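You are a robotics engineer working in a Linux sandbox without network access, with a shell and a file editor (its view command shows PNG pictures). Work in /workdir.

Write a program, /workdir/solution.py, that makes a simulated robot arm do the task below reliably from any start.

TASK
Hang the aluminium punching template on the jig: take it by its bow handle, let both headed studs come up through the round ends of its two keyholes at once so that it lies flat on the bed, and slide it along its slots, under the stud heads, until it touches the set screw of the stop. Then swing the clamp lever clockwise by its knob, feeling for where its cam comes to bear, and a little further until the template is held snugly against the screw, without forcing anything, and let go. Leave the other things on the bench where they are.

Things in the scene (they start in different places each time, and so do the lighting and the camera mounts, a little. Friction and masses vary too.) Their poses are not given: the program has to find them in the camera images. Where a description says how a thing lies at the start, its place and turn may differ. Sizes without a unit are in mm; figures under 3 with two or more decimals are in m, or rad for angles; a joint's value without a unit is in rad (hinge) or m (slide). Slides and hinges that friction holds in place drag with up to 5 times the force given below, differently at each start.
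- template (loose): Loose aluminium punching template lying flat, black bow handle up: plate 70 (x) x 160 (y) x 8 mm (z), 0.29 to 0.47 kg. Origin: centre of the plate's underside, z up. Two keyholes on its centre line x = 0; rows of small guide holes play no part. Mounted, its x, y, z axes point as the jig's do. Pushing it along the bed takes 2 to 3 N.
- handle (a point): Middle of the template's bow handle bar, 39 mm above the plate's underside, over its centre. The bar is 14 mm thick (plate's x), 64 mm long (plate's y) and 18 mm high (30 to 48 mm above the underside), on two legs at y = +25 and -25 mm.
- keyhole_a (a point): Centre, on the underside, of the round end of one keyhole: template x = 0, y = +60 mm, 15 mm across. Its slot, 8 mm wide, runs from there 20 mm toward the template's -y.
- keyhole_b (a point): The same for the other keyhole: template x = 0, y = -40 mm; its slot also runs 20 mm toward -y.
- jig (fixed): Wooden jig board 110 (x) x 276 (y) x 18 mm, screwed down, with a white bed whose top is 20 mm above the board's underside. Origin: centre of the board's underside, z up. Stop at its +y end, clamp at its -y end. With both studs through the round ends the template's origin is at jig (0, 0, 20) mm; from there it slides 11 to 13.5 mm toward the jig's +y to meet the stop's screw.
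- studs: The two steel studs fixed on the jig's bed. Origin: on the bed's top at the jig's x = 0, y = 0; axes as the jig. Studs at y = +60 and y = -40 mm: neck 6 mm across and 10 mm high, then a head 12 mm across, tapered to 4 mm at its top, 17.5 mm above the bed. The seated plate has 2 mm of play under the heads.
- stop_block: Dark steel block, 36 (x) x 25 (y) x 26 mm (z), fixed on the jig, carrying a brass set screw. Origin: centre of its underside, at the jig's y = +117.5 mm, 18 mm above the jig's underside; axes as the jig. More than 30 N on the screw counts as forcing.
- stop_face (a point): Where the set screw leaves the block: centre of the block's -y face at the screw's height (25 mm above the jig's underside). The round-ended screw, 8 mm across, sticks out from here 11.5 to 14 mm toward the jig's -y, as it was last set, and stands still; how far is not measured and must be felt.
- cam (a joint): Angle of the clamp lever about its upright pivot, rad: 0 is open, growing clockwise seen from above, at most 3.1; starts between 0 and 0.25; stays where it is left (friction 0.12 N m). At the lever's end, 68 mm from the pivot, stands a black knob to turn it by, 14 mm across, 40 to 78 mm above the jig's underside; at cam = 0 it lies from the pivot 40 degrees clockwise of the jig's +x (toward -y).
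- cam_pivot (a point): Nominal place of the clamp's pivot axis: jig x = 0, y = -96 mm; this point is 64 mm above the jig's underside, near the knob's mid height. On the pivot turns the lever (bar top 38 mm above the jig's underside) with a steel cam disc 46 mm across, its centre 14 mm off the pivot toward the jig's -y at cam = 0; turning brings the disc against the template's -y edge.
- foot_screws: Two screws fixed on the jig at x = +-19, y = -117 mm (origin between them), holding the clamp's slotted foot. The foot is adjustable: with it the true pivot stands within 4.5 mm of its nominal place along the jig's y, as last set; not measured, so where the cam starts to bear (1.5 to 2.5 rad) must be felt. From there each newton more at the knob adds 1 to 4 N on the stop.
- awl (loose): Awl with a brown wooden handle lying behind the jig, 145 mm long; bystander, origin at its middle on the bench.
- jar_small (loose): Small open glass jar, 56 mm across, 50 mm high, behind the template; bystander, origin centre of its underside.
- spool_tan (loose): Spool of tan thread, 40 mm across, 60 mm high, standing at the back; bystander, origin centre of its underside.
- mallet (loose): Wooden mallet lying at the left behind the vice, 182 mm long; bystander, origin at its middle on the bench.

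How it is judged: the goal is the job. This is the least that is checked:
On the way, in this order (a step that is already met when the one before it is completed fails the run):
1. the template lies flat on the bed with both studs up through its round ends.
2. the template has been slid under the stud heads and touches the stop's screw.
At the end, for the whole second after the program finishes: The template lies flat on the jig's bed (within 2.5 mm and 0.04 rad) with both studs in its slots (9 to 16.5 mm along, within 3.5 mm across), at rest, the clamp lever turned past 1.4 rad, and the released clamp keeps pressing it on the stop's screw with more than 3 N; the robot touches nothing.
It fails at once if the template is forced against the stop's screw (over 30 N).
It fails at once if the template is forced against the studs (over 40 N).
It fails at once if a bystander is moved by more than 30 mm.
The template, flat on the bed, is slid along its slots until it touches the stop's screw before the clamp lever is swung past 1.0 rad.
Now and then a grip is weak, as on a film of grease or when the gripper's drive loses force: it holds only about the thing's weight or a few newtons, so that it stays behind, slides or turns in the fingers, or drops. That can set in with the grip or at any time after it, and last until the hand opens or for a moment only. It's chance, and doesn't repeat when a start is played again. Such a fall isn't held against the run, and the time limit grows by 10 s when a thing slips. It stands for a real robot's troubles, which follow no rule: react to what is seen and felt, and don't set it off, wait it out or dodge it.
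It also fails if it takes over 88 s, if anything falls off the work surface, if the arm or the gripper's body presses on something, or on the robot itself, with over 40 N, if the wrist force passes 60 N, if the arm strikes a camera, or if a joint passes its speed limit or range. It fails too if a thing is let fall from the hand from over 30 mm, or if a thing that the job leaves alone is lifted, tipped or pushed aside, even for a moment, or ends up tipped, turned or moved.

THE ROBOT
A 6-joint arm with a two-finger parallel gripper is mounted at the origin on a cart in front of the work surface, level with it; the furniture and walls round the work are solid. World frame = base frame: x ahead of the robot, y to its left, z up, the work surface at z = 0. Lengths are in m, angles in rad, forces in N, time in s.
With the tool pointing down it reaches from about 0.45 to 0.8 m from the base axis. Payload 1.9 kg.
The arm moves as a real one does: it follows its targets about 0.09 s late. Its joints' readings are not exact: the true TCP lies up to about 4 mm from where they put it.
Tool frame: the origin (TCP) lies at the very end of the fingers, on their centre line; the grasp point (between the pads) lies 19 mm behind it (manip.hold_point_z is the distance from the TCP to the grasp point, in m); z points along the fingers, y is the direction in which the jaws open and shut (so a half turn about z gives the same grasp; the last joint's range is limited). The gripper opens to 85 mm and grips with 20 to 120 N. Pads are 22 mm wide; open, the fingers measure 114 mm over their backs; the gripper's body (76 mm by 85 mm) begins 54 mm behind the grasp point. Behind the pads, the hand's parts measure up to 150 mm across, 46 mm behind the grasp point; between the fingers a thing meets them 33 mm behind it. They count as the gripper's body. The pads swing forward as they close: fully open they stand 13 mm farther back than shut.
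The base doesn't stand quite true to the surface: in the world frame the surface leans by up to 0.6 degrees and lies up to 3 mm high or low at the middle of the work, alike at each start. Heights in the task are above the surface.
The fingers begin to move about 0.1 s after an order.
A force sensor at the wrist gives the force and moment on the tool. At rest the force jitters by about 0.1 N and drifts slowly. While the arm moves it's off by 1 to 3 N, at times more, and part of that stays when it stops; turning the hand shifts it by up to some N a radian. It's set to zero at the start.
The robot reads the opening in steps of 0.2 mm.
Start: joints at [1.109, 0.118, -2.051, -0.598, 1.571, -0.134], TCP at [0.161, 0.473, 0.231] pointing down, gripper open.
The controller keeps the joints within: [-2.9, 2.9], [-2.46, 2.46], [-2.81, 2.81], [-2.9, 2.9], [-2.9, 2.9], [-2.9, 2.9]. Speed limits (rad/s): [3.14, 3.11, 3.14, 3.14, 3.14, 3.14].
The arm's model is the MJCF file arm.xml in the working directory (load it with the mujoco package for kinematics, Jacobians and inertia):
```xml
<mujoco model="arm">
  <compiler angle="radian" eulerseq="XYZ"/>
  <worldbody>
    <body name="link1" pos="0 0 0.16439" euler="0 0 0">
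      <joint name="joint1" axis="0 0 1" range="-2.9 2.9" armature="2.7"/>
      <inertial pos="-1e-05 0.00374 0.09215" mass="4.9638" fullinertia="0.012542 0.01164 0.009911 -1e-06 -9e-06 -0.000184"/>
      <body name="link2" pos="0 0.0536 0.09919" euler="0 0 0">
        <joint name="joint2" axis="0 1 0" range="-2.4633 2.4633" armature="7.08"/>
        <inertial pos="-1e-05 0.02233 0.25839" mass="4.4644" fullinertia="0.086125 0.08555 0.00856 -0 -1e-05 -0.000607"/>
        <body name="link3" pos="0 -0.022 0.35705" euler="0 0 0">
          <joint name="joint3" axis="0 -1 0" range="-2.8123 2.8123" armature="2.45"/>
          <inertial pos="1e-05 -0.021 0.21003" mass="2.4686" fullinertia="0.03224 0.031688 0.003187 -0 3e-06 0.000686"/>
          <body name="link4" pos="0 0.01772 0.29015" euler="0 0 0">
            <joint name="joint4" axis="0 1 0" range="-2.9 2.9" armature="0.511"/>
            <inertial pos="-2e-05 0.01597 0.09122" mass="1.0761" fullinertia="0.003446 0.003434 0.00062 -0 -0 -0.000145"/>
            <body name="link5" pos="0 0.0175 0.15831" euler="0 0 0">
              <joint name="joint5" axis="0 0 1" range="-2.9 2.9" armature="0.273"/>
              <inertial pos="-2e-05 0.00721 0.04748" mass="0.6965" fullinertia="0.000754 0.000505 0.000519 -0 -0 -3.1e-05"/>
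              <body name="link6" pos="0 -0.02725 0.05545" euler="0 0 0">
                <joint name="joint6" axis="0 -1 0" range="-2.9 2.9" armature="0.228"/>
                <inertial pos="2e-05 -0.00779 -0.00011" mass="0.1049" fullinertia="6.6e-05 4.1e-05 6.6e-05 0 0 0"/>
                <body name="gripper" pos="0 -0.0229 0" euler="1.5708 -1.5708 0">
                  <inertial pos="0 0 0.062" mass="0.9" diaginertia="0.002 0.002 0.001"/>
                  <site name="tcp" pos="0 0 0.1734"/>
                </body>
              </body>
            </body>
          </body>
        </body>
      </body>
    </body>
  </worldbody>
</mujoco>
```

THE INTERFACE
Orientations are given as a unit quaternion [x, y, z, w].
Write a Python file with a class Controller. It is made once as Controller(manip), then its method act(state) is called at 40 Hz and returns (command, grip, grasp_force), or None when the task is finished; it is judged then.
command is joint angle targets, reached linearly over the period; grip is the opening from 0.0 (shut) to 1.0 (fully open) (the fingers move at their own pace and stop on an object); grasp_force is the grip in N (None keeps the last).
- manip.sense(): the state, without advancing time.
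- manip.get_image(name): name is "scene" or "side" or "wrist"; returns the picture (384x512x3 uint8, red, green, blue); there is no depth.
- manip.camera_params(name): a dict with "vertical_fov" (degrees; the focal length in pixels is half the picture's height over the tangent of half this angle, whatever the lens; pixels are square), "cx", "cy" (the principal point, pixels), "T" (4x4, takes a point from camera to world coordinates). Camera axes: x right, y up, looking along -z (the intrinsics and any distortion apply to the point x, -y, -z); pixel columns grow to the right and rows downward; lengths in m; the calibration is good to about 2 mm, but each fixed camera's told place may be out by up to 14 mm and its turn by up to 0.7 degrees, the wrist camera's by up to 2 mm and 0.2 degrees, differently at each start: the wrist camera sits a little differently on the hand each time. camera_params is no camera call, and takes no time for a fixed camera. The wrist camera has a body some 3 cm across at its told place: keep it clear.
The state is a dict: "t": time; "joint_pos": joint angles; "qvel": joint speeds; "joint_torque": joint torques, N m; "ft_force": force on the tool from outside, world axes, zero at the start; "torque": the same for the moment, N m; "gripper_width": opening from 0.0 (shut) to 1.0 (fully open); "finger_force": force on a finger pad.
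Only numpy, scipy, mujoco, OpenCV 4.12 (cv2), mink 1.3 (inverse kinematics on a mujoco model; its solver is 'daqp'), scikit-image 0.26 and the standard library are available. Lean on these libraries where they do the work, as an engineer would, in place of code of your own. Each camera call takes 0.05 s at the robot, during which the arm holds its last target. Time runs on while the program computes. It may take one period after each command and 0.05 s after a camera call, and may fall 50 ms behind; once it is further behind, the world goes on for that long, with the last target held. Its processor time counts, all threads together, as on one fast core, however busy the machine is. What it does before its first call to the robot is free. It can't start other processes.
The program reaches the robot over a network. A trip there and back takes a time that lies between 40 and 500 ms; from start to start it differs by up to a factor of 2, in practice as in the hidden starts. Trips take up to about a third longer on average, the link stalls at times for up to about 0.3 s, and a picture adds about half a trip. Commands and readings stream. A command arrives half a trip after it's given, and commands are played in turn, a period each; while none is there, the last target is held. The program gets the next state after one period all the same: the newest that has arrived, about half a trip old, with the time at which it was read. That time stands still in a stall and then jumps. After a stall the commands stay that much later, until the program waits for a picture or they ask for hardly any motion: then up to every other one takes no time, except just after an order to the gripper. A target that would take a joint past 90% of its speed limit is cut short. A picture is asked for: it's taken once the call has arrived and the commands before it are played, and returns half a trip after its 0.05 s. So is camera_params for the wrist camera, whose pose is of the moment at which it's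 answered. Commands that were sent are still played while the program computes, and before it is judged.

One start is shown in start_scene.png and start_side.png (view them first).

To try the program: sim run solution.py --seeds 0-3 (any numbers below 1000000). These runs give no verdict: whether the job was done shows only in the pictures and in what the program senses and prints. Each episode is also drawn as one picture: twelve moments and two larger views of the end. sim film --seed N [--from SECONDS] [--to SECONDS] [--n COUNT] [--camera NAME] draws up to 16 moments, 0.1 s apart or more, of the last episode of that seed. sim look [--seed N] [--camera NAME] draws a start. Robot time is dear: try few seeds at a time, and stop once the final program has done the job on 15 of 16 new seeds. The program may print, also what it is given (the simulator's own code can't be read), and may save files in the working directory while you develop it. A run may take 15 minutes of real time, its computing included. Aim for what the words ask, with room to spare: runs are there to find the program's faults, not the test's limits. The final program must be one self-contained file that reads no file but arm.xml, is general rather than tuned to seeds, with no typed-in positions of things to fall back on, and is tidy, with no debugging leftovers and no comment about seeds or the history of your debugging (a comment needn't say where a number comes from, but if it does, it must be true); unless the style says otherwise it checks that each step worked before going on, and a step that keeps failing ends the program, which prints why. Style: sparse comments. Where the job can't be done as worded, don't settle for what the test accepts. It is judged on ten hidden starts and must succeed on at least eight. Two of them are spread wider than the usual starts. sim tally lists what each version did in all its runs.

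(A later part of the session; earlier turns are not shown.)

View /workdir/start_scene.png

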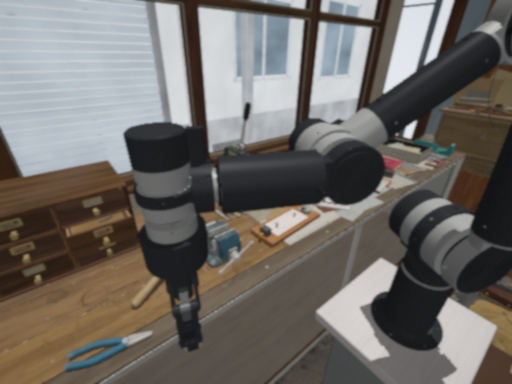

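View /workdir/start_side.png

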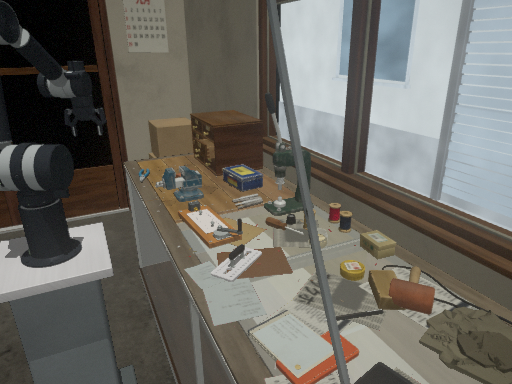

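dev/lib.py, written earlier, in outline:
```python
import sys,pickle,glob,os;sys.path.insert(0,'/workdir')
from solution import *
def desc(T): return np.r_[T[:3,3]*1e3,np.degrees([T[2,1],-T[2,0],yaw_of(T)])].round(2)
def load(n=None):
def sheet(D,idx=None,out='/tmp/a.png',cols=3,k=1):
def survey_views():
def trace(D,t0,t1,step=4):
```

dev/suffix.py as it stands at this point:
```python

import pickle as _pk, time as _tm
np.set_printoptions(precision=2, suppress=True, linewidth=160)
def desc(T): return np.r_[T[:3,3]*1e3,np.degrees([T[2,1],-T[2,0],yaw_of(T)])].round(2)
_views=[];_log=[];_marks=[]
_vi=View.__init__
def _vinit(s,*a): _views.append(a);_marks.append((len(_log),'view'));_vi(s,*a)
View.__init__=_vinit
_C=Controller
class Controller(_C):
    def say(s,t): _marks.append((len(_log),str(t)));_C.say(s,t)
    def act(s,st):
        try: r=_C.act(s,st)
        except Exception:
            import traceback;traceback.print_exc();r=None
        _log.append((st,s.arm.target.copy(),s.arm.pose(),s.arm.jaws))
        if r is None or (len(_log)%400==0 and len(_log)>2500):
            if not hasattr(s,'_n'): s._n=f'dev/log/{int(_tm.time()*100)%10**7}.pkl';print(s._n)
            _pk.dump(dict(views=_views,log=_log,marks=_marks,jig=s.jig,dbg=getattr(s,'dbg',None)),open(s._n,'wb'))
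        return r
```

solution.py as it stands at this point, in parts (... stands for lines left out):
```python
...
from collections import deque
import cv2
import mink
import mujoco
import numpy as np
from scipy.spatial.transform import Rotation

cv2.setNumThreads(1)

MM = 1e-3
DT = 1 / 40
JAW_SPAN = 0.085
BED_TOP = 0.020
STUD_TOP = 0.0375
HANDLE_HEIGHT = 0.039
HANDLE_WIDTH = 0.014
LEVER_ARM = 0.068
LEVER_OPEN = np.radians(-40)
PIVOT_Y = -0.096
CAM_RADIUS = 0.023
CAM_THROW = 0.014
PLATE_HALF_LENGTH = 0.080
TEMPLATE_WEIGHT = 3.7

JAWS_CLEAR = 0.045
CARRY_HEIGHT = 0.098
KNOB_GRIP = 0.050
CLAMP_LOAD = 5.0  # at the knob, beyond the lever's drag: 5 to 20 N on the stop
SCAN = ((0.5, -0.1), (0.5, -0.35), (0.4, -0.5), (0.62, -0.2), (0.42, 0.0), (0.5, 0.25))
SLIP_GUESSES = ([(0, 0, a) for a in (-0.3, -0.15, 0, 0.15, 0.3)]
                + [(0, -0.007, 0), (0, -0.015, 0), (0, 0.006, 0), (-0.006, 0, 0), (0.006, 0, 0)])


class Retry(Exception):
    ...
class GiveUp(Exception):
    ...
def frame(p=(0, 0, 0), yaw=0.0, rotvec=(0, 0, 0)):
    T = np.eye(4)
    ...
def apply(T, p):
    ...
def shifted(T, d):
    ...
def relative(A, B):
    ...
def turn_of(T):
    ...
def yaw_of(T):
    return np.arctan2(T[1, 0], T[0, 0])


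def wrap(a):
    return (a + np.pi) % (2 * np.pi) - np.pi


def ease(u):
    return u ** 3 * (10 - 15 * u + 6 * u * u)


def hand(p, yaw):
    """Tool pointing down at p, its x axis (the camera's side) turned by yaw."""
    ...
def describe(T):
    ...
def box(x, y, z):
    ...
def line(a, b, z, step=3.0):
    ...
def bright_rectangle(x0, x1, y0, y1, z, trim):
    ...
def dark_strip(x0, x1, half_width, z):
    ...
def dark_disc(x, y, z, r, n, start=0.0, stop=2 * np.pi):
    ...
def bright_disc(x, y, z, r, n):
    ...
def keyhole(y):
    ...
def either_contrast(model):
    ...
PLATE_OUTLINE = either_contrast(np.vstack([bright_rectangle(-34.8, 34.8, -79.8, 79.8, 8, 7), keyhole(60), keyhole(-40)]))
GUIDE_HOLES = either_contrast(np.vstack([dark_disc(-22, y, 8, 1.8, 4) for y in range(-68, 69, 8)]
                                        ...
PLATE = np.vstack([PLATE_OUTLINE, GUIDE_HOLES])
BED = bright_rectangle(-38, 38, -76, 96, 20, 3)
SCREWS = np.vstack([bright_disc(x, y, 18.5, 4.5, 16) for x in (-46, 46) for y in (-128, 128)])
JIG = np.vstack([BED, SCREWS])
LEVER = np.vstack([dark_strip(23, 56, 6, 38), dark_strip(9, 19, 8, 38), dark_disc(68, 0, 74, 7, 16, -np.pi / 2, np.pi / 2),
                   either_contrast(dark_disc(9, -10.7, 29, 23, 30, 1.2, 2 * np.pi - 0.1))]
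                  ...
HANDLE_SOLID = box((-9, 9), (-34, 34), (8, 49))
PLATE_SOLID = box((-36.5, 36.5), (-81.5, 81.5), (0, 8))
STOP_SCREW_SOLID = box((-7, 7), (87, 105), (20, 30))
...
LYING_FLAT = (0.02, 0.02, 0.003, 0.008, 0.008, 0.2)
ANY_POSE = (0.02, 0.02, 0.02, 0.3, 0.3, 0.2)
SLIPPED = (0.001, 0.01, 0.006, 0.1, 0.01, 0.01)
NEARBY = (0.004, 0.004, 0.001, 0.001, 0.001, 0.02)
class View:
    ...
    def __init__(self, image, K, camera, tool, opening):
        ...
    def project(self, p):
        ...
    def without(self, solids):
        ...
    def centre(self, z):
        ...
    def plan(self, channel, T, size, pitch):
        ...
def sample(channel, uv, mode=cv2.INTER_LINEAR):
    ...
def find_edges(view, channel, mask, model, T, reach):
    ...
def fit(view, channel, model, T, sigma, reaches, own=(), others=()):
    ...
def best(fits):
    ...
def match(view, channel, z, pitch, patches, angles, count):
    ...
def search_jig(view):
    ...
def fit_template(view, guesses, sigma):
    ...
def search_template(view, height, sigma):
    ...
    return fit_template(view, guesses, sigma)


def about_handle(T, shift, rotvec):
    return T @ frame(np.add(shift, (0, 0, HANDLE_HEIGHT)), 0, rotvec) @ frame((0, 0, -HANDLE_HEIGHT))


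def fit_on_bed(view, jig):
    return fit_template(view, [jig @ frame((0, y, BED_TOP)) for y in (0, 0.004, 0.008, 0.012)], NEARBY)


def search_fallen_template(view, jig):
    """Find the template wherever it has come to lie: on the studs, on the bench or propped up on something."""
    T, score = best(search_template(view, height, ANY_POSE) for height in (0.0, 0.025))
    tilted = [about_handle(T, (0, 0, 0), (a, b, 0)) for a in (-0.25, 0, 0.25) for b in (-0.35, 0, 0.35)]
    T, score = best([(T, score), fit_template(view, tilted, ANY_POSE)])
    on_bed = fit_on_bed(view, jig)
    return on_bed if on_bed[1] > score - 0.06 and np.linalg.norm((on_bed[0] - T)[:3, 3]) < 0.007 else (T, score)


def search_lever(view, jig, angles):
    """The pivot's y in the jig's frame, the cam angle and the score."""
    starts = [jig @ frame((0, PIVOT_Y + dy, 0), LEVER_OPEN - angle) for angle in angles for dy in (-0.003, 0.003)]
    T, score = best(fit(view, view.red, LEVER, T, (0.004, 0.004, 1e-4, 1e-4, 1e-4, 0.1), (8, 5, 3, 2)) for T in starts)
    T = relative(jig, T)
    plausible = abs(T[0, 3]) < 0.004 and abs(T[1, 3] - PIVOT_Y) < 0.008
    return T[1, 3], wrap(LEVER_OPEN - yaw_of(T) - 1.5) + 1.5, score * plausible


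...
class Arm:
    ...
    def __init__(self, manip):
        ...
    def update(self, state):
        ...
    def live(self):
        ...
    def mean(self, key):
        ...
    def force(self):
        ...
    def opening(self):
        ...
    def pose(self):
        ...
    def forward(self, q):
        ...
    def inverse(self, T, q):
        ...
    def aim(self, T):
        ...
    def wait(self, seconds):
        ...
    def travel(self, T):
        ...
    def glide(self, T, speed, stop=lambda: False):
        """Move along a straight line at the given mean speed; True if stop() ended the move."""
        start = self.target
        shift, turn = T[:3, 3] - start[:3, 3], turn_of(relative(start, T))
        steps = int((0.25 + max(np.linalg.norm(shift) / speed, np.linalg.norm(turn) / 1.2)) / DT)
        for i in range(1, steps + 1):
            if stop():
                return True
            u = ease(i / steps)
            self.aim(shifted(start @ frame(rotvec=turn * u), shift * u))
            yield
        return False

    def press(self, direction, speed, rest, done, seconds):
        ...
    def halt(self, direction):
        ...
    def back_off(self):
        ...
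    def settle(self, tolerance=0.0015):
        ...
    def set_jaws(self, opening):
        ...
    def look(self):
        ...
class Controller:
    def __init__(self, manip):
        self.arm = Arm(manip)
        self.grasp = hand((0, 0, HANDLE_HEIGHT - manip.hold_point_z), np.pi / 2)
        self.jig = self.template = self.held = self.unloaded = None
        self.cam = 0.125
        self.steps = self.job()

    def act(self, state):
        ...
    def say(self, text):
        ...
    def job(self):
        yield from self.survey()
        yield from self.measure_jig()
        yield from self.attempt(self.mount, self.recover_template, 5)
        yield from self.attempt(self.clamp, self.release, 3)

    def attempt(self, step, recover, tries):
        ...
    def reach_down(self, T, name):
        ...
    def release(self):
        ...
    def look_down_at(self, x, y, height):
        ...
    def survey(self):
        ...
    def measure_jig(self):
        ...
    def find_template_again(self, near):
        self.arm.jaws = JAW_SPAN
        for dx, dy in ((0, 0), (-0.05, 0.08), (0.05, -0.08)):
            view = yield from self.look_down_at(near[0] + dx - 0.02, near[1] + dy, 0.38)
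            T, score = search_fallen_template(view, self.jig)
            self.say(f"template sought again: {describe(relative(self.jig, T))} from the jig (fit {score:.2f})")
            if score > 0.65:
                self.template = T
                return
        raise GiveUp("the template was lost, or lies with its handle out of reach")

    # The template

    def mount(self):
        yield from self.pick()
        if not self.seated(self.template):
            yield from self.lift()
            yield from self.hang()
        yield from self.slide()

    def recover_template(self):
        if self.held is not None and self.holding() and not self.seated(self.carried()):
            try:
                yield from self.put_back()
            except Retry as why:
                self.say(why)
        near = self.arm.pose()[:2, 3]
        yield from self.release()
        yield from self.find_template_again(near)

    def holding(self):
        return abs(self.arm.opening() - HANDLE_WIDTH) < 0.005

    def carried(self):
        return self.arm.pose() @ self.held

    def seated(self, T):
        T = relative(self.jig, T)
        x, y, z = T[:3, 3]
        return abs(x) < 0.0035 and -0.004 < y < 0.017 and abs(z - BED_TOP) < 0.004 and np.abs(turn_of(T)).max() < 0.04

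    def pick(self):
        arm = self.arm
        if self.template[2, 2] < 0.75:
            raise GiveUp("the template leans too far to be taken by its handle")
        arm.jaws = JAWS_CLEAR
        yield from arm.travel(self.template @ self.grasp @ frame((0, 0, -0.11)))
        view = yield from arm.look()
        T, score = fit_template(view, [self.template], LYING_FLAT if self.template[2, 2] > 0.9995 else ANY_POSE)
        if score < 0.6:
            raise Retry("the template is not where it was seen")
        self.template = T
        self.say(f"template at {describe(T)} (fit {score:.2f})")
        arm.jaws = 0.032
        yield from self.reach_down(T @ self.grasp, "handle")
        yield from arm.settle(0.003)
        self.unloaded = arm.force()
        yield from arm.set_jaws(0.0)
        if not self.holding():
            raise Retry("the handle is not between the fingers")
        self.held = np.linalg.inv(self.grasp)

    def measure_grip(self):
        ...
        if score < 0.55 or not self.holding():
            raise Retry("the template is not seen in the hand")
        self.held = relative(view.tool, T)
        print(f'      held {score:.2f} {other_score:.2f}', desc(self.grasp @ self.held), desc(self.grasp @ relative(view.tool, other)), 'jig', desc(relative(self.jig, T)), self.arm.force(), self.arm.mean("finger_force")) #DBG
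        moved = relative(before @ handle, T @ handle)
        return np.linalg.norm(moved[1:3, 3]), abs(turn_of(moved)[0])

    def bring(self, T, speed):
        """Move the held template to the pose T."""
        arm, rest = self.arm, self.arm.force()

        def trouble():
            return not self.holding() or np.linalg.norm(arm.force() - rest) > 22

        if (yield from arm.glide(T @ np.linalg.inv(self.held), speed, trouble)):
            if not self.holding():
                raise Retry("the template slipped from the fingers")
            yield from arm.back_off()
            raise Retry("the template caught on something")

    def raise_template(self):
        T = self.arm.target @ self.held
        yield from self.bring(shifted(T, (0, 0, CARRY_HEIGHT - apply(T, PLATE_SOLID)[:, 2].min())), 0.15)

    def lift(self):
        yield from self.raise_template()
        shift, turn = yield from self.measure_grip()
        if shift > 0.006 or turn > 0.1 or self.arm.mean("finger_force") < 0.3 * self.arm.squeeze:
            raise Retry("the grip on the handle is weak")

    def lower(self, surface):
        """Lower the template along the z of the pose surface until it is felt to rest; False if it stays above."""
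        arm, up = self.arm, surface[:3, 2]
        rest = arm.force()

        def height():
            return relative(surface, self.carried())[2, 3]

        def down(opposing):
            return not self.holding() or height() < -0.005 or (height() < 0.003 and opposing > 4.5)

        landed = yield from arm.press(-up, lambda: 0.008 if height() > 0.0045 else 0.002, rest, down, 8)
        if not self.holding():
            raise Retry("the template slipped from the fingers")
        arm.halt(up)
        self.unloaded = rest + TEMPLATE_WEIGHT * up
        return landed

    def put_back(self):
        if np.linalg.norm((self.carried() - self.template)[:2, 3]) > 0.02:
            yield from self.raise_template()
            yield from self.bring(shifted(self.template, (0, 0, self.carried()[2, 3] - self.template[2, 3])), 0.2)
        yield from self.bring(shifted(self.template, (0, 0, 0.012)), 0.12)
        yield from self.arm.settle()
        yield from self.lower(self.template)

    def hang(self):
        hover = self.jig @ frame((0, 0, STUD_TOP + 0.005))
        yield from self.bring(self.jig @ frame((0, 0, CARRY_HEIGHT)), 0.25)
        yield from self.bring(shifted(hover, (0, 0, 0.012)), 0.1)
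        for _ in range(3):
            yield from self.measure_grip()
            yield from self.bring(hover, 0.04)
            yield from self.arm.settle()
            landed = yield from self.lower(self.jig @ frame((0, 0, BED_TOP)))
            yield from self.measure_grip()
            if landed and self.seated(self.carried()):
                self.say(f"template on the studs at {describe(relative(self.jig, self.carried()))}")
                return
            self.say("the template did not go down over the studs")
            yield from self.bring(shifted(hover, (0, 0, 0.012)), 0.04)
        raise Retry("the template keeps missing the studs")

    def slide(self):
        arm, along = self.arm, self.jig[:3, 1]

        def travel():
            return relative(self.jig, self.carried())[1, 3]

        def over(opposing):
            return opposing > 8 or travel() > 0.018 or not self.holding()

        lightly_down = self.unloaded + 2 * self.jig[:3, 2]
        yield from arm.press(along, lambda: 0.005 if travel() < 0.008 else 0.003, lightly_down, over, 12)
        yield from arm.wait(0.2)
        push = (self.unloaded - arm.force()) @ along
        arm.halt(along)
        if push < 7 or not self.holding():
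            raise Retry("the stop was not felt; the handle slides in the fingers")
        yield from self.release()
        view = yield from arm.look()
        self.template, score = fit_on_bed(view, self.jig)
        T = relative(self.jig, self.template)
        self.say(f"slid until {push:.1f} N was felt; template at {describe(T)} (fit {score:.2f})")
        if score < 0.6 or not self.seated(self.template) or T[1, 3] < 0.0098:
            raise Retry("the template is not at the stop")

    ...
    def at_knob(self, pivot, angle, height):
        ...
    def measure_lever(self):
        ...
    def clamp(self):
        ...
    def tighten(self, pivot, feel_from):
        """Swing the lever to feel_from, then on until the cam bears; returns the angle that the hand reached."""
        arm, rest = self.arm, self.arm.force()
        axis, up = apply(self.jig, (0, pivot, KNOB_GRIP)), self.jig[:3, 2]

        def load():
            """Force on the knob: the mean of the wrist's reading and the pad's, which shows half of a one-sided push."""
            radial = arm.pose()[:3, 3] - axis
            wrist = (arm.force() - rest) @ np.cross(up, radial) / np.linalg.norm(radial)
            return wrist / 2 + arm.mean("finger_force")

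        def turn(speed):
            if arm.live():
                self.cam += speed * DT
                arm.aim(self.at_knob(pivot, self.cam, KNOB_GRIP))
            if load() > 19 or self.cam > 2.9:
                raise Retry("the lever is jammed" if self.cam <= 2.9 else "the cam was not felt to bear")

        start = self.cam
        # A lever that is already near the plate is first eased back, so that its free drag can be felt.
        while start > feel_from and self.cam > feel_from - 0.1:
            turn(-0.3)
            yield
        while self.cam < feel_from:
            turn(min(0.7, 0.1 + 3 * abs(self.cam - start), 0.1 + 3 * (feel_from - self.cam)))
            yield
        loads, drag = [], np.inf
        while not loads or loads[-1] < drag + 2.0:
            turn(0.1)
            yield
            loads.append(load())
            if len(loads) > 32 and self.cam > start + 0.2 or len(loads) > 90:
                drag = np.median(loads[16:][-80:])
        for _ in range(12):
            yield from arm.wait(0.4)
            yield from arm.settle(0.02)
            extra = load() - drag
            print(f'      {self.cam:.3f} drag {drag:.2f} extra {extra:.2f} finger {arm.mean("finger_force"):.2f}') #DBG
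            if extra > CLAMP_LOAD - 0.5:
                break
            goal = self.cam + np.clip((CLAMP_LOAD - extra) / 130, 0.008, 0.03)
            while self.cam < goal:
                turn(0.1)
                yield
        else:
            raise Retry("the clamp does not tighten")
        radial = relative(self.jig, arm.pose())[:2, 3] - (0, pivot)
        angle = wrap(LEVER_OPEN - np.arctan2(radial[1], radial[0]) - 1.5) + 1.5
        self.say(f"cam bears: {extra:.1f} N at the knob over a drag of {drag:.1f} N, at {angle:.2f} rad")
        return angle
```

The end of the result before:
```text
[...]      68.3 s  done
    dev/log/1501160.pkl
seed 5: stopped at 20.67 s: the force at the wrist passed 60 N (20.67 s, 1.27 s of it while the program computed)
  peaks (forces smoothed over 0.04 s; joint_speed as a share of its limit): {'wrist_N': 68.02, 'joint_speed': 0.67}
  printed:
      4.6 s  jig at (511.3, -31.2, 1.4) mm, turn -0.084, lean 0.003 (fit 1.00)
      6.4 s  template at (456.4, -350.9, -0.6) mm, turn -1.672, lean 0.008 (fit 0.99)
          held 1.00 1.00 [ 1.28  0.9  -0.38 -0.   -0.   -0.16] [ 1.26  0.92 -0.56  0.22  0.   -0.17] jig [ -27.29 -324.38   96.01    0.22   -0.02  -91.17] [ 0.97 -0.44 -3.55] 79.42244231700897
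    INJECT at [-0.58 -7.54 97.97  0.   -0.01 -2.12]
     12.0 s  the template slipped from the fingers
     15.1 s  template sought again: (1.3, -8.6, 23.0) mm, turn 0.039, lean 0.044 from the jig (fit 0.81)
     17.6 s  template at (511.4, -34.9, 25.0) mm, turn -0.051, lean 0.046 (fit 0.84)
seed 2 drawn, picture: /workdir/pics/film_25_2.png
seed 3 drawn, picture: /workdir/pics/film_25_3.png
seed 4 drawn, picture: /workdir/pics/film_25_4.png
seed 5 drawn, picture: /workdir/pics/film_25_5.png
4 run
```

```bash
cd /workdir; sim film --seed 5 --from 11.6 --to 20.6 --n 12 --camera wrist; dev/py "
D=load(1501160);trace(D,8.9,10.4,3);print();trace(D,17.4,18.9,3)"; ls -t dev/log | head -3
```

View /workdir/pics/film_25_5.png

```text
picture: /workdir/pics/part_1_5.png
8.95 [ 164.78 -216.79   20.61] [ 163.89 -216.43   21.71] F [0.39 0.6  0.15] M [ 0.   -0.   -0.01] w 32.0 0
9.03 [ 164.78 -216.79   20.61] [ 163.8  -216.39   20.48] F [ 0.23  0.57 -0.15] M [ 0.01 -0.   -0.01] w 32.0 0
9.10 [ 164.78 -216.79   20.61] [ 163.79 -216.38   20.02] F [0.3  0.47 0.22] M [ 0.01 -0.01  0.01] w 32.0 0
9.18 [ 164.78 -216.79   20.61] [ 163.81 -216.38   19.88] F [0.05 0.69 0.26] M [ 0.01 -0.   -0.  ] w 32.0 0
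9.25 [ 164.78 -216.79   20.61] [ 163.83 -216.4    19.91] F [0.15 0.68 0.34] M [ 0.  0. -0.] w 32.0 0
9.32 [ 164.78 -216.79   20.61] [ 164.07 -216.5    20.11] F [0.12 0.54 0.32] M [ 0.01 -0.01 -0.01] w 31.5 0
9.40 [ 164.78 -216.79   20.61] [ 164.37 -216.63   20.35] F [-0.01  0.66  0.17] M [0.02 0.   0.01] w 21.2 0
9.47 [ 164.78 -216.79   20.61] [ 164.73 -216.82   20.67] F [-0.77  0.41  5.83] M [-0.05  0.25  0.  ] w 12.7 80
9.56 [ 164.78 -216.79   20.63] [ 164.76 -216.79   20.67] F [ 0.29  0.45 -1.66] M [-0.02 -0.02  0.01] w 12.7 79
9.63 [ 164.78 -216.79   21.74] [ 164.77 -216.81   20.68] F [ 0.32  0.46 -1.69] M [-0.04 -0.01  0.01] w 12.7 79
9.71 [ 164.79 -216.8    25.86] [ 164.77 -216.82   20.68] F [-0.01  0.38 -1.28] M [-0.04  0.03 -0.01] w 12.7 79
9.78 [ 164.81 -216.81   33.8 ] [ 164.75 -216.79   20.62] F [ 0.22  0.56 -1.74] M [ 0.02 -0.03  0.  ] w 13.6 23
9.86 [ 164.83 -216.84   45.31] [ 164.76 -216.8    20.63] F [ 0.29  0.53 -1.65] M [-0.   -0.03 -0.01] w 13.6 21
9.93 [ 164.86 -216.86   59.4 ] [ 164.3  -216.59   22.13] F [ 0.56 -0.08 -2.47] M [-0.1  -0.09 -0.  ] w 13.6 20
10.01 [ 164.89 -216.89   74.58] [ 164.19 -216.54   28.88] F [-0.66  0.68 -2.15] M [0.04 0.02 0.  ] w 13.6 16
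10.07 [ 164.93 -216.92   89.21] [ 164.66 -216.76   39.27] F [-0.64  0.64 -1.44] M [ 0.1   0.04 -0.01] w 13.6 11
10.16 [ 164.95 -216.94   97.86] [ 164.68 -216.78   54.78] F [-0.35  0.49 -0.46] M [ 0.01 -0.   -0.  ] w 8.0 0
10.22 [ 164.95 -216.94   97.86] [ 164.59 -216.76   68.31] F [0.27 1.91 0.38] M [0.03 0.   0.  ] w 0.2 0
10.31 [ 164.95 -216.94   97.86] [ 164.99 -216.96   85.57] F [ 0.42  0.28 -0.17] M [ 0.01 -0.01  0.  ] w 0.0 0
10.38 [ 164.95 -216.94   97.86] [ 165.99 -217.42   97.18] F [-0.32  0.52  0.84] M [ 0.02  0.01 -0.  ] w 0.0 0

17.44 [ 165.58 -217.27   20.02] [ 164.68 -216.48   21.85] F [ 0.4   0.69 -0.05] M [ 0.02 -0.01  0.  ] w 32.0 0
17.52 [ 165.58 -217.27   19.97] [ 164.56 -216.43   20.32] F [ 0.24  1.   -0.08] M [ 0.02 -0.01 -0.01] w 32.0 0
17.59 [ 165.58 -217.27   19.97] [ 164.51 -216.41   19.45] F [0.17 0.88 0.08] M [ 0.03 -0.02  0.  ] w 32.0 0
17.67 [ 165.58 -217.27   19.97] [ 164.53 -216.42   19.14] F [ 0.32  0.97 -0.1 ] M [ 0.02 -0.    0.  ] w 32.0 0
17.73 [ 165.58 -217.27   19.97] [ 164.86 -216.56   19.36] F [0.45 0.69 0.13] M [ 0.02 -0.    0.01] w 32.0 0
17.82 [ 165.58 -217.27   19.97] [ 165.26 -216.73   19.68] F [0.32 0.69 0.22] M [ 0.03 -0.01  0.  ] w 32.0 0
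17.89 [ 165.58 -217.27   19.97] [ 165.43 -216.8    19.82] F [0.14 0.87 0.08] M [ 0.03 -0.01 -0.  ] w 27.4 0
17.97 [ 165.58 -217.27   19.97] [ 165.52 -216.83   19.89] F [0.1  0.73 0.22] M [ 0.03 -0.    0.01] w 16.2 0
18.03 [ 165.58 -217.27   19.97] [ 165.8  -216.95   20.13] F [-0.15  0.27 -0.52] M [0.03 0.13 0.01] w 12.7 80
18.11 [ 165.58 -217.27   20.13] [ 165.79 -216.94   20.11] F [ 0.03  0.41 -0.72] M [0.06 0.1  0.01] w 12.7 80
18.18 [ 165.58 -217.28   22.09] [ 165.8  -216.95   20.12] F [ 0.    0.28 -0.08] M [ 0.03  0.06 -0.02] w 12.7 80
18.26 [ 165.59 -217.29   27.51] [ 165.77 -216.92   20.09] F [ 0.39  0.14 -2.58] M [-0.   -0.02 -0.01] w 13.2 40
18.34 [ 165.61 -217.31   36.79] [ 165.78 -216.93   20.08] F [ 0.49 -0.01 -1.05] M [ 0.01 -0.    0.01] w 13.8 13
18.42 [ 165.64 -217.33   49.41] [ 165.74 -216.92   20.27] F [ 0.63 -0.42 -1.43] M [-0.01 -0.05  0.  ] w 13.8 12
18.48 [ 165.67 -217.36   64.16] [ 165.28 -216.73   22.69] F [ 0.36  0.4  -2.01] M [-0.04 -0.03 -0.01] w 13.8 11
18.57 [ 165.71 -217.39   79.48] [ 165.47 -216.8    32.1 ] F [-1.2   1.11 -1.91] M [ 0.11  0.07 -0.  ] w 13.8 8
18.63 [ 165.74 -217.42   93.69] [ 165.95 -217.01   43.56] F [-0.29  1.42 -0.48] M [0.1  0.05 0.01] w 13.6 7
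18.71 [ 165.75 -217.43   97.91] [ 165.73 -216.94   57.96] F [ 0.43  0.74 -0.29] M [ 0.02  0.   -0.  ] w 6.0 0
18.79 [ 165.75 -217.43   97.91] [ 165.47 -216.85   74.99] F [-0.52  0.16 -0.37] M [ 0.03  0.01 -0.01] w 0.0 0
18.86 [ 165.75 -217.43   97.91] [ 165.84 -217.03   88.63] F [-0.54 -0.03  0.37] M [ 0.    0.01 -0.  ] w 0.0 0
1501160.pkl
1499227.pkl
1498305.pkl
```

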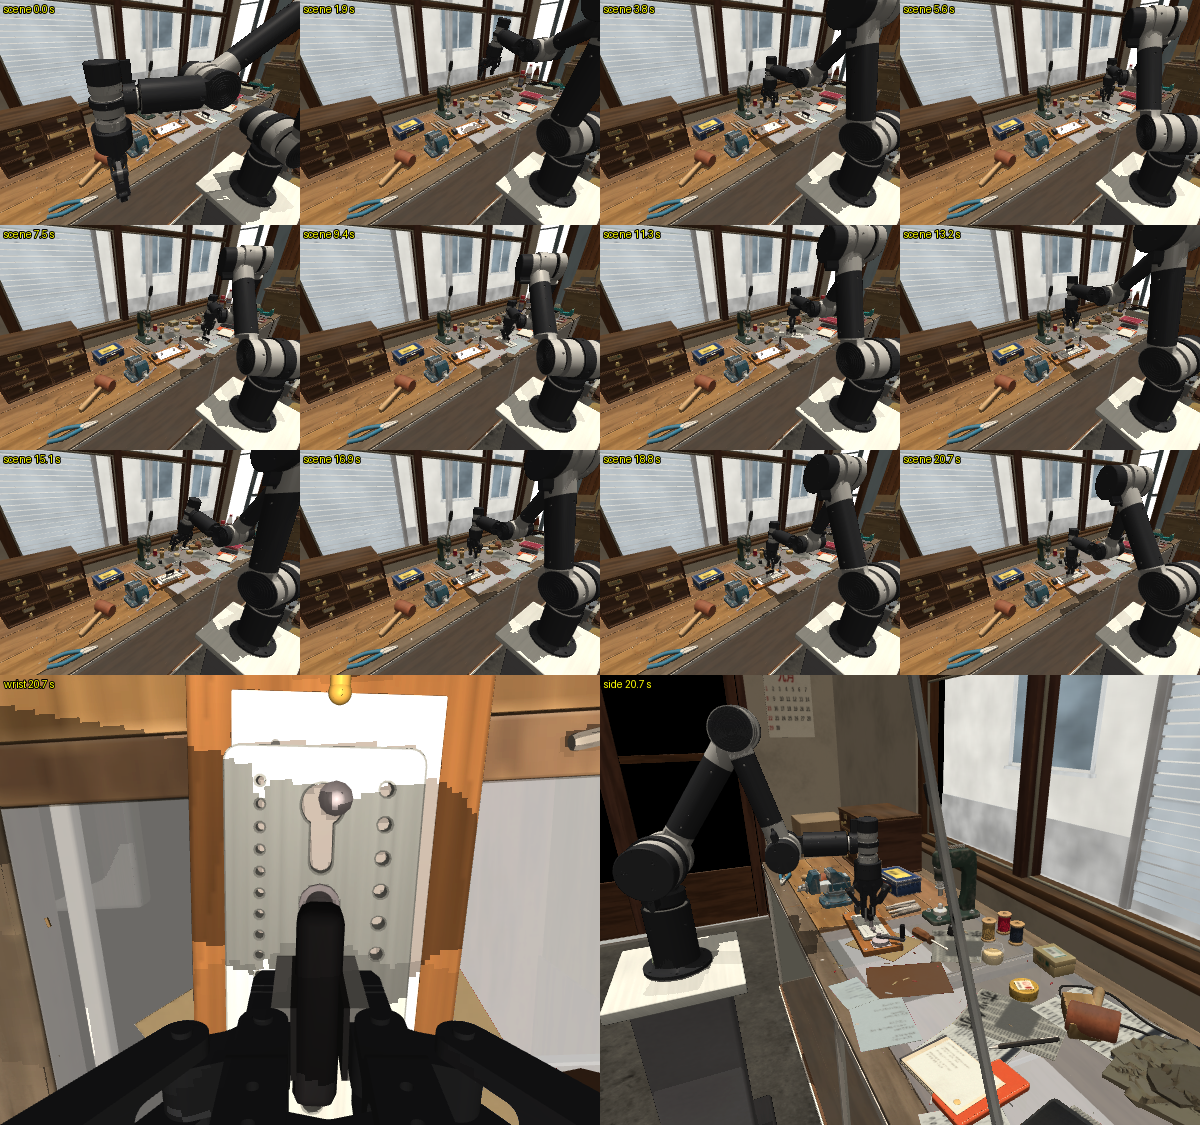

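```bash
cd /workdir; python - <<'E'
s=open('solution.py').read()
a=s.index("def fit_on_bed");b=s.index("def search_lever")
s=s[:a]+'''def fit_resting(view, T, jig):
    """Refine the pose of a loose template; it is taken to lie level unless a leaning pose fits clearly better."""
    tilts = [(0, 0, 0), (-0.25, 0, 0), (0.25, 0, 0), (0, -0.35, 0), (0, 0.35, 0)]
    free = fit_template(view, [about_handle(T, (0, 0, 0), tilt) for tilt in tilts], ANY_POSE)
    T, eye = relative(jig, free[0]), relative(jig, view.camera)[:3, 3]
    level = []
    for z, sigma in ((0, LYING_FLAT), (BED_TOP, NEARBY)):
        p = eye + (T[:3, 3] - eye) * (z - eye[2]) / (T[2, 3] - eye[2])
        level.append(fit_template(view, [jig @ frame(p, yaw_of(T))], sigma))
    return best(level) if best(level)[1] > free[1] - 0.04 else free


'''+s[b:]
s=s.replace('''            T, score = search_fallen_template(view, self.jig)
''','''            T = best(search_template(view, height, ANY_POSE) for height in (0.0, 0.025))[0]
            T, score = fit_resting(view, T, self.jig)
''').replace("            if score > 0.65:\n","            if score > 0.72:\n")
s=s.replace('''def ease(u):''','''def between(A, B, u):
    return shifted(A @ frame(rotvec=turn_of(relative(A, B)) * u), (B - A)[:3, 3] * u)


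def ease(u):''')
s=s.replace('''        shift, turn = T[:3, 3] - start[:3, 3], turn_of(relative(start, T))
        steps = int((0.25 + max(np.linalg.norm(shift) / speed, np.linalg.norm(turn) / 1.2)) / DT)
''','''        shift, turn = np.linalg.norm((T - start)[:3, 3]), np.linalg.norm(turn_of(relative(start, T)))
        steps = int((0.25 + max(shift / speed, turn / min(1.1, 12 * speed))) / DT)
''').replace('''            u = ease(i / steps)
            self.aim(shifted(start @ frame(rotvec=turn * u), shift * u))
''','''            self.aim(between(start, T, ease(i / steps)))
''')
s=s.replace("CARRY_HEIGHT = 0.098\n","CARRY_LOW = 0.062\nCARRY_HIGH = 0.098\n")
s=s.replace("STUD_TOP = 0.0375\n","STUD_TOP = 0.0375\nSTUD_Y = (0.060, -0.040)\n")
s=s.replace("        self.cam = 0.125\n","        self.hung = False\n        self.cam = 0.125\n")
s=s.replace("self.recover_template, 5)","self.recover_template, 7)")
a=s.index("    def mount(self)");b=s.index("    def holding(self)")
s=s[:a]+'''    def mount(self):
        yield from self.pick()
        if not (self.hung and self.seated(self.template)):
            self.hung = False
            if relative(self.jig, self.template)[2, 3] > 0.007:
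                yield from self.measure_grip()
                yield from self.centre_keyholes()
                self.hung = self.seated(self.carried())
                if not self.hung:
                    yield from self.ease_up()
            if not self.hung:
                yield from self.carry()
                yield from self.hang()
        yield from self.slide()

    def recover_template(self):
        if self.held is not None and self.holding() and relative(self.jig, self.carried())[2, 3] > STUD_TOP + 0.003:
            try:
                yield from self.put_back()
            except Retry as why:
                self.say(why)
        near = self.arm.pose()[:2, 3]
        yield from self.release()
        yield from self.find_template_again(near)

'''+s[b:]
s=s.replace('''fit_template(view, [self.template], LYING_FLAT if self.template[2, 2] > 0.9995 else ANY_POSE)
        if score < 0.6:''','''fit_resting(view, self.template, self.jig)
        if score < 0.68:''')
s=s.replace('''    def bring(self, T, speed):''','''    def bring(self, T, speed, limit=20):''').replace("rest) > 22","rest) > limit")
a=s.index("    def raise_template");b=s.index("    def lower(self")
s=s[:a]+'''    def centre_keyholes(self):
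        """Where a stud stands in a keyhole, bring the round end over it."""
        T, misses = relative(self.jig, self.carried()), []
        for hole in apply(T, [(0, y, 0) for y in STUD_Y]):
            for y in STUD_Y:
                miss = np.array([-hole[0], y - hole[1], 0])
                across, along, _ = miss @ T[:3, :3]
                if hole[2] < STUD_TOP and abs(across) < 0.007 and -0.023 < along < 0.007:
                    misses.append(miss)
        if len(misses) == 2 and abs(yaw_of(T)) < 0.2:
            T = frame(yaw=-yaw_of(T)) @ T
            yield from self.bring(self.jig @ shifted(T, (-T[0, 3], -T[1, 3], 0)), 0.004, 12)
        elif misses:
            yield from self.bring(self.jig @ shifted(T, misses[0]), 0.004, 12)
        yield from self.arm.settle()

    def ease_up(self):
        """Raise the template gently until it is clear of the studs' heads."""
        arm, up = self.arm, self.jig[:3, 2]
        goal = arm.pose()[2, 3] + 0.02

        def over(opposing):
            return opposing > 9 or arm.pose()[2, 3] > goal or not self.holding()

        yield from arm.press(up, lambda: 0.007, self.unloaded - TEMPLATE_WEIGHT * up, over, 6)
        if not self.holding():
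            raise Retry("the template slipped from the fingers")
        if arm.pose()[2, 3] < goal:
            yield from arm.back_off()
            raise Retry("the template is caught and does not come up")

    def clears_knob(self, route):
        """Whether the plate passes beside the open lever's knob along a route of poses in the jig's frame."""
        knobs = [apply(frame((0, PIVOT_Y, 0), LEVER_OPEN - a), (LEVER_ARM, 0, 0)) for a in (0, 0.25)]
        for A, B in zip(route, route[1:]):
            for u in np.linspace(0, 1, 20):
                outside = np.abs(apply(np.linalg.inv(between(A, B, u)), knobs)[:, :2]) - (0.035, PLATE_HALF_LENGTH)
                if np.linalg.norm(np.maximum(outside, 0), axis=1).min() < 0.016:
                    return False
        return True

    def raise_template(self, height):
        T = self.arm.target @ self.held
        lowest = apply(relative(self.jig, T), PLATE_SOLID)[:, 2].min()
        yield from self.bring(shifted(T, (0, 0, max(height - lowest, 0))), 0.12)

    def carry(self):
        """Carry the template over the jig, low and beside the knob if there is room, else above the knob."""
        start = relative(self.jig, self.carried())
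        above = frame((0, 0, CARRY_LOW))
        routes = [[above]] + [[frame((-0.02, y, CARRY_LOW)), frame((-0.02, -0.04, CARRY_LOW)), above]
                              for y in (-0.26, -0.3, -0.36)]
        route = next((r for r in routes if self.clears_knob([start] + r)), [frame((0, 0, CARRY_HIGH)), above])
        print('      route', [desc(T)[:3] for T in route]) #DBG
        yield from self.raise_template(route[0][2, 3])
        shift, turn = yield from self.measure_grip()
        if shift > 0.006 or turn > 0.1 or self.arm.mean("finger_force") < 0.4 * self.arm.squeeze:
            raise Retry("the grip on the handle is weak")
        # The jaws centre the handle, so its offset in the picture is the camera mount's error.
        self.grasp[0, 3] = np.linalg.inv(self.held)[0, 3]
        for T in route:
            yield from self.bring(self.jig @ T, 0.2)

'''+s[b:]
s=s.replace("            yield from self.raise_template()\n","            yield from self.raise_template(CARRY_HIGH)\n")
a=s.index("    def hang(self)");b=s.index("    def slide(self")
s=s[:a]+'''    def hang(self):
        for _ in range(3):
            yield from self.measure_grip()
            yield from self.bring(self.jig @ frame((0, 0, STUD_TOP + 0.005)), 0.04)
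            yield from self.arm.settle()
            landed = yield from self.lower(self.jig @ frame((0, 0, BED_TOP)))
            yield from self.measure_grip()
            self.hung = landed and self.seated(self.carried())
            if self.hung:
                self.say(f"template on the studs at {describe(relative(self.jig, self.carried()))}")
                return
            self.say("the template did not go down over the studs")
            yield from self.centre_keyholes()
            yield from self.ease_up()
        raise Retry("the template keeps missing the studs")

'''+s[b:]
s=s.replace('''        self.template, score = fit_on_bed(view, self.jig)
''','''        guesses = [self.jig @ frame((0, y, BED_TOP)) for y in (0, 0.004, 0.008, 0.012)]
        self.template, score = fit_template(view, guesses, NEARBY)
''')
a=s.index("        start = self.cam\n");b=s.index("        radial = relative(self.jig, arm.pose())")
s=s[:a]+'''        # A lever that is already near the plate is first eased back, so that its free drag can be felt.
        while self.cam > feel_from - 0.25:
            turn(-0.4)
            yield
        start, loads, extra = self.cam, [], 0.0
        while extra < CLAMP_LOAD - 0.4:
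            if extra < 1.0:
                while self.cam < 1.35 or len(loads) < 16 or load() < np.median(loads[-80:]) + 2.0:
                    turn(0.1 + np.clip(3 * min(self.cam - start, feel_from - self.cam), 0, 0.6))
                    yield
                    if self.cam > start + 0.2 and arm.live():
                        loads.append(load())
                drag = np.median(loads[-80:])
            else:
                goal = self.cam + np.clip((CLAMP_LOAD - extra) / 120, 0.008, 0.03)
                while self.cam < goal:
                    turn(0.1)
                    yield
            yield from arm.wait(0.4)
            yield from arm.settle(0.03)
            extra = load() - drag
            print(f'      {self.cam:.3f} drag {drag:.2f} extra {extra:.2f} finger {arm.mean("finger_force"):.2f}') #DBG
'''+s[b:]
open('solution.py','w').write(s)
s=open('dev/suffix.py').read()
s=s.replace("if r is None or (len(_log)%400==0 and len(_log)>2500):","if r is None or np.linalg.norm(st['ft_force'])>28:")
open('dev/suffix.py','w').write(s)
E
cat > dev/t5.py <<'E'
from lib import *
for f in sorted(glob.glob('dev/log/*'))[2:]:
    D=pickle.load(open(f,'rb'));J=D['jig'];print(f)
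    first=True
    for a in D['views']:
        v=View(*a)
        if abs(a[4]-.045)<.002 and a[3][2,3]>.12 and a[2][2,3]<.33:
            T0=v.tool@frame((0,0,.11 if relative(J,v.tool)[1,3]<-.05 or abs(relative(J,v.tool)[0,3])>.04 else .09))@np.linalg.inv(G)
            T,s=fit_resting(v,T0,J)
            if s>.6:
                print('  ',round(s,2),desc(relative(J,T)),end=' ')
                st=relative(J,T);ab=frame((0,0,.062))
                R=[[ab]]+[[frame((-0.02, y, .062)), frame((-0.02, -0.04, .062)), ab] for y in (-0.26, -0.3, -0.36)]
                print([int(Controller.clears_knob(None,[st]+r)) for r in R])
E
python dev/t5.py
```

```text
dev/log/1468608.pkl
   0.96 [  58.65 -339.32   -1.23    0.25    0.01  -62.61] [0, 1, 1, 1]
   0.84 [ 0.77 12.23 19.9  -0.   -0.    0.11] [1, 0, 0, 0]
dev/log/1468617.pkl
   0.99 [ -25.22 -322.33   -1.84    0.29    0.01  -90.95] [0, 1, 1, 1]
   0.79 [ 2.48 11.93 19.73 -0.   -0.    0.48] [1, 0, 0, 0]
dev/log/1468717.pkl
   1.0 [ 164.78 -216.74    0.07    0.09   -0.02  -52.07] [0, 0, 1, 1]
   0.71 [ 1.95 13.13 19.45  0.    0.   -0.2 ] [1, 0, 0, 0]
dev/log/1469116.pkl
   0.88 [ -24.92 -254.78   -1.61    0.09   -0.01  -98.33] [0, 1, 1, 1]
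   0.8 [ 1.81 13.3  19.92 -0.01 -0.    0.33] [1, 0, 0, 0]
dev/log/1476418.pkl
   0.99 [  93.05 -250.61    0.27    0.14   -0.05  -78.37] [0, 1, 1, 1]
   0.77 [ 0.8  12.86 19.21  0.    0.   -0.09] [1, 0, 0, 0]
dev/log/1476430.pkl
   0.96 [  76.18 -239.64   -0.97   -0.08   -0.02  -40.24] [0, 0, 1, 1]
   0.82 [ 1.38 13.67 20.38  0.    0.   -0.21] [1, 0, 0, 0]
dev/log/1476793.pkl
   0.93 [ -21.57 -414.87   -1.82    0.03    0.09  -67.06] [0, 1, 1, 1]
   0.8 [ 2.09 13.68 19.52  0.    0.   -0.24] [1, 0, 0, 0]
dev/log/1477236.pkl
   0.99 [  60.31 -410.46   -0.53    0.04    0.01  -42.98] [0, 1, 1, 1]
   0.87 [ 3.28 12.55 20.81  0.   -0.    0.1 ] [1, 0, 0, 0]
dev/log/1480185.pkl
   0.97 [ -56.62 -267.38   -1.39    0.13    0.    -46.43] [0, 1, 1, 1]
   0.8 [ 0.31 12.6  19.82  0.    0.   -0.18] [1, 0, 0, 0]
dev/log/1480294.pkl
   0.97 [  18.72 -234.44   -0.71    0.15   -0.11  -68.5 ] [0, 0, 1, 1]
   0.88 [ 0.86 11.82 19.21  0.    0.    0.01] [1, 0, 0, 0]
dev/log/1481183.pkl
   0.98 [  38.25 -283.18   -0.17    0.2    -0.03  -58.18] [0, 1, 1, 1]
   0.78 [ 1.99 10.81 19.34 -0.    0.   -0.18] [1, 0, 0, 0]
dev/log/1484081.pkl
   1.0 [ 125.05 -197.3     0.54    0.02   -0.04  -48.41] [0, 0, 0, 1]
   1.0 [  97.46 -158.82   -0.57    0.05   -0.04  -40.76] [0, 0, 0, 0]
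   1.0 [  98.22 -159.24   -0.32    0.     -0.01  -40.74] [0, 0, 0, 0]
   0.72 [ 2.08 12.21 18.96  0.   -0.   -0.15] [1, 0, 0, 0]
dev/log/1498305.pkl
   0.96 [  58.53 -339.39   -1.24    0.2     0.01  -62.65] [0, 1, 1, 1]
   0.97 [117.88 -50.45   9.46  -6.86   0.38 -80.61] [1, 0, 0, 0]
   0.85 [ 1.45 12.27 20.37  0.   -0.    0.08] [1, 0, 0, 0]
dev/log/1499227.pkl
   0.88 [ -24.86 -254.67   -1.63    0.12   -0.02  -98.34] [0, 1, 1, 1]
   0.91 [-125.6   -55.64   -1.65    0.13   -0.03   -2.92] [1, 1, 1, 1]
   0.8 [ 2.06 12.71 19.09  0.   -0.    0.11] [1, 0, 0, 0]
dev/log/1501160.pkl
   1.0 [ 164.79 -216.78    0.24    0.06   -0.02  -52.09] [0, 0, 1, 1]
   1.0 [ 165.61 -217.35   -0.21    0.05   -0.02  -51.89] [0, 0, 1, 1]
   1.0 [ 166.32 -217.94    0.01    0.07    0.02  -51.66] [0, 0, 1, 1]
   1.0 [122.35 -10.47  -0.17  -0.1   -0.06   6.24] [1, 0, 0, 0]
   0.76 [ 0.38 13.28 19.91  0.    0.    0.31] [1, 0, 0, 0]
```

```bash
cd /workdir; sed -i 's/return abs(x) < 0.0035 and/return abs(x) < 0.004 and/' solution.py; cat > dev/inject.py <<'E'

_C2=Controller
class Controller(_C2):
    n=None
    def tighten(s,*a):
        r=yield from _C2.tighten(s,*a)
        yield from s.arm.look()
        yield from s.arm.set_jaws(.04)
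        yield from s.arm.wait(.6)
        yield from s.arm.look()
        yield from s.arm.wait(3)
        yield from s.arm.look()
        return r
    def act(s,st):
        r=_C2.act(s,st)
        if r is None: return r
        if s.n is None and s.held is not None:
            x,y,z=relative(s.jig,s.arm.target@s.held)[:3,3]
            k=min((465,524,431,511),key=lambda k:abs(k-s.jig[0,3]*1e3))
            s.w=.25
            if {465:abs(y)<.003 and z<.034,524:s.hung and y>.005,431:z>.05 and y>-.11,511:z>.05 and y>-.004}[k]:
                s.n=12;print('INJECT at',x,y,z)
                if k==524: s.n=9999;s.w=15.5/85
        if s.n and s.held is None: s.n=0
        if s.n:
            s.n-=1;return r[0],s.w,r[2]
        return r
E
cat solution.py dev/suffix.py dev/inject.py > dev/run_drop.py; sim run dev/run_drop.py --seeds 2-5
```

```text
seed 2: ran (51.69 s, 1.66 s of it while the program computed)
  peaks (forces smoothed over 0.04 s; joint_speed as a share of its limit): {'wrist_N': 10.68, 'joint_speed': 0.64}
  printed:
      4.5 s  jig at (465.1, -18.3, 1.2) mm, turn -0.161, lean 0.002 (fit 0.99)
      6.4 s  template at (467.9, -362.7, 0.1) mm, turn -1.254, lean 0.006 (fit 0.96)
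          route [array([ -20., -260.,   62.]), array([-20., -40.,  62.]), array([ 0.,  0., 62.])]
          held 0.99 0.99 [ 1.03  0.87 -0.44 -0.   -0.   -0.  ] [ 0.99  0.83 -0.3  -0.25 -0.09 -0.05] jig [  59.04 -340.3    61.78    0.23    0.03  -62.68] [-0.12 -0.31 -3.19] 78.982874751091
          held 0.99 0.99 [ 0.15  1.07 -0.42 -0.   -0.   -0.06] [ 0.14  1.02 -0.21 -0.39  0.02 -0.06] jig [ 0.09  0.68 62.29 -0.01 -0.04  0.  ] [ 0.32 -0.14 -3.29] 78.97865653038025
    INJECT at 1.1102230246251565e-16 2.0816681711721685e-17 0.0338105542025908
     16.2 s  the template slipped from the fingers
     19.4 s  template sought again: (-2.6, -1.8, 20.2) mm, turn -0.000, lean 0.000 from the jig (fit 0.83)
     21.7 s  template at (464.4, -18.5, 20.9) mm, turn -0.160, lean 0.002 (fit 0.96)
          held 0.99 0.99 [-0.05 -0.09 -2.24  0.27  0.21 -0.11] [-0.05 -0.09 -2.24  0.27  0.21 -0.11] jig [-0.33 -0.4  17.72  0.28  0.14 -0.07] [-0.19  0.09  0.34] 78.61825972795486
     31.1 s  slid until 8.9 N was felt; template at (0.4, 12.0, 19.8) mm, turn 0.002, lean 0.000 (fit 0.84)
     32.8 s  lever at 0.06 rad, pivot at -95.3 mm (fit 0.83)
          expected 1.8818870607136213
          2.007 drag 4.46 extra 3.38 finger 3.86
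          2.022 drag 4.46 extra 4.80 finger 4.60
     43.3 s  cam bears: 4.8 N at the knob over a drag of 4.5 N, at 2.00 rad
     50.3 s  lever at 1.95 rad, pivot at -95.4 mm (fit 0.91)
     50.3 s  done
    dev/log/1522370.pkl
seed 3: ran (69.47 s, 2.12 s of it while the program computed)
  peaks (forces smoothed over 0.04 s; joint_speed as a share of its limit): {'wrist_N': 15.1, 'joint_speed': 0.67}
  printed:
      7.0 s  jig at (524.3, -182.2, 3.1) mm, turn 0.037, lean 0.004 (fit 1.00)
      8.9 s  template at (507.3, -437.9, 1.6) mm, turn -1.680, lean 0.006 (fit 0.89)
          route [array([ -20., -260.,   62.]), array([-20., -40.,  62.]), array([ 0.,  0., 62.])]
          held 0.93 0.93 [ 0.89  0.5  -0.35 -0.    0.    0.02] [ 0.82  0.33  0.38 -1.28  0.04 -0.04] jig [ -25.82 -255.93   62.06    0.13   -0.03  -98.34] [-0.09 -0.6  -4.41] 79.14766073226929
          held 0.92 0.94 [-0.05  0.39 -0.23 -0.    0.    0.13] [-0.06  0.73  0.65 -0.56  0.12  0.11] jig [ 0.26  0.64 62.21 -0.01 -0.01  0.2 ] [ 0.17  0.04 -4.25] 79.14852350950241
          held 0.90 0.90 [ 0.19  0.91  0.92 -0.   -0.   -0.08] [ 0.29  0.88  1.6  -0.22 -0.16  0.09] jig [ 0.64  0.24 19.55 -0.04 -0.09 -0.22] [-1.14  0.2   5.22] 80.50633907318115
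     24.6 s  template on the studs at (0.6, 0.2, 19.5) mm, turn -0.004, lean 0.002
    INJECT at 0.00023943984149255026 0.005006164702163529 0.02016229710463071
     30.0 s  the stop was not felt; the handle slides in the fingers
     34.9 s  template sought again: (-2.3, 0.8, 20.4) mm, turn -0.011, lean 0.000 from the jig (fit 0.76)
     37.4 s  template at (523.3, -179.9, 22.0) mm, turn 0.040, lean 0.004 (fit 0.76)
     46.8 s  slid until 8.9 N was felt; template at (-0.8, 13.1, 19.0) mm, turn -0.004, lean 0.000 (fit 0.78)
     48.6 s  lever at 0.19 rad, pivot at -96.2 mm (fit 0.79)
          expected 2.0384791437370477
          2.252 drag 5.00 extra 3.55 finger 4.07
          2.264 drag 5.00 extra 4.39 finger 4.50
          2.274 drag 5.00 extra 5.12 finger 4.86
     60.5 s  cam bears: 5.1 N at the knob over a drag of 5.0 N, at 2.23 rad
     68.0 s  lever at 2.19 rad, pivot at -96.7 mm (fit 0.88)
     68.0 s  done
    dev/log/1523662.pkl
seed 4: ran (18.59 s, 1.28 s of it while the program computed)
  peaks (forces smoothed over 0.04 s; joint_speed as a share of its limit): {'wrist_N': 5.04, 'joint_speed': 0.62}
  printed:
      4.8 s  jig at (431.5, -44.7, -0.3) mm, turn -0.162, lean 0.003 (fit 1.00)
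      6.8 s  template at (556.9, -285.8, 0.4) mm, turn -1.071, lean 0.004 (fit 1.00)
          route [array([ -20., -300.,   62.]), array([-20., -40.,  62.]), array([ 0.,  0., 62.])]
          held 0.99 0.99 [ 0.91  0.56 -0.92 -0.   -0.    0.13] [ 0.91  0.46 -0.65 -0.73 -0.07  0.12] jig [ 163.67 -218.21   61.07    0.06    0.    -51.97] [ 0.22  0.61 -3.75] 79.17920887470245
    INJECT at -0.020000000000000018 -0.10983376628947185 0.06199999999999998
     13.6 s  the template slipped from the fingers
     16.7 s  template sought again: (-169.0, -211.2, 0.6) mm, turn 2.391, lean 0.000 from the jig (fit 0.45)
     16.7 s  giving up: the place [ 0.3  -0.06  0.22] is out of reach
    dev/log/1519790.pkl
seed 5: ran (53.39 s, 1.68 s of it while the program computed)
  peaks (forces smoothed over 0.04 s; joint_speed as a share of its limit): {'wrist_N': 9.37, 'joint_speed': 0.66}
  printed:
      4.6 s  jig at (511.2, -31.2, 1.3) mm, turn -0.084, lean 0.003 (fit 1.00)
      6.4 s  template at (456.4, -350.9, -0.6) mm, turn -1.671, lean 0.008 (fit 0.99)
          route [array([ -20., -260.,   62.]), array([-20., -40.,  62.]), array([ 0.,  0., 62.])]
          held 1.00 1.00 [ 1.36  0.82 -0.45 -0.   -0.   -0.14] [ 1.33  0.81 -0.49 -0.04 -0.05 -0.17] jig [ -27.28 -324.59   61.72    0.3     0.04  -91.14] [ 0.91 -0.41 -3.46] 79.60343688726425
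    INJECT at -0.0015282223238326509 -0.0030564446476654804 0.06200000000000001
     14.6 s  the template is not seen in the hand
     18.0 s  template sought again: (2.8, -4.5, 20.6) mm, turn 0.003, lean 0.000 from the jig (fit 0.90)
     20.4 s  template at (513.1, -31.3, 21.7) mm, turn -0.081, lean 0.003 (fit 0.90)
          held 0.91 0.93 [ 0.02  0.05 -1.08 -0.    0.   -0.18] [ 0.1   0.2  -1.79  0.68  0.1  -0.07] jig [ 2.22 -0.05 19.63 -0.03 -0.07 -0.02] [-0.75  0.09  0.64] 79.93916273117065
     34.1 s  slid until 7.1 N was felt; template at (0.8, 11.4, 20.5) mm, turn 0.002, lean 0.000 (fit 0.78)
     35.8 s  lever at 0.01 rad, pivot at -94.2 mm (fit 0.76)
          expected 1.7606409937524496
          1.829 drag 4.19 extra 3.47 finger 3.84
          1.844 drag 4.19 extra 4.63 finger 4.40
     45.7 s  cam bears: 4.6 N at the knob over a drag of 4.2 N, at 1.83 rad
     52.0 s  lever at 1.83 rad, pivot at -94.2 mm (fit 0.97)
     52.0 s  done
    dev/log/1522925.pkl
seed 2 drawn, picture: /workdir/pics/film_29_2.png
seed 3 drawn, picture: /workdir/pics/film_29_3.png
seed 4 drawn, picture: /workdir/pics/film_29_4.png
seed 5 drawn, picture: /workdir/pics/film_29_5.png
4 run
```

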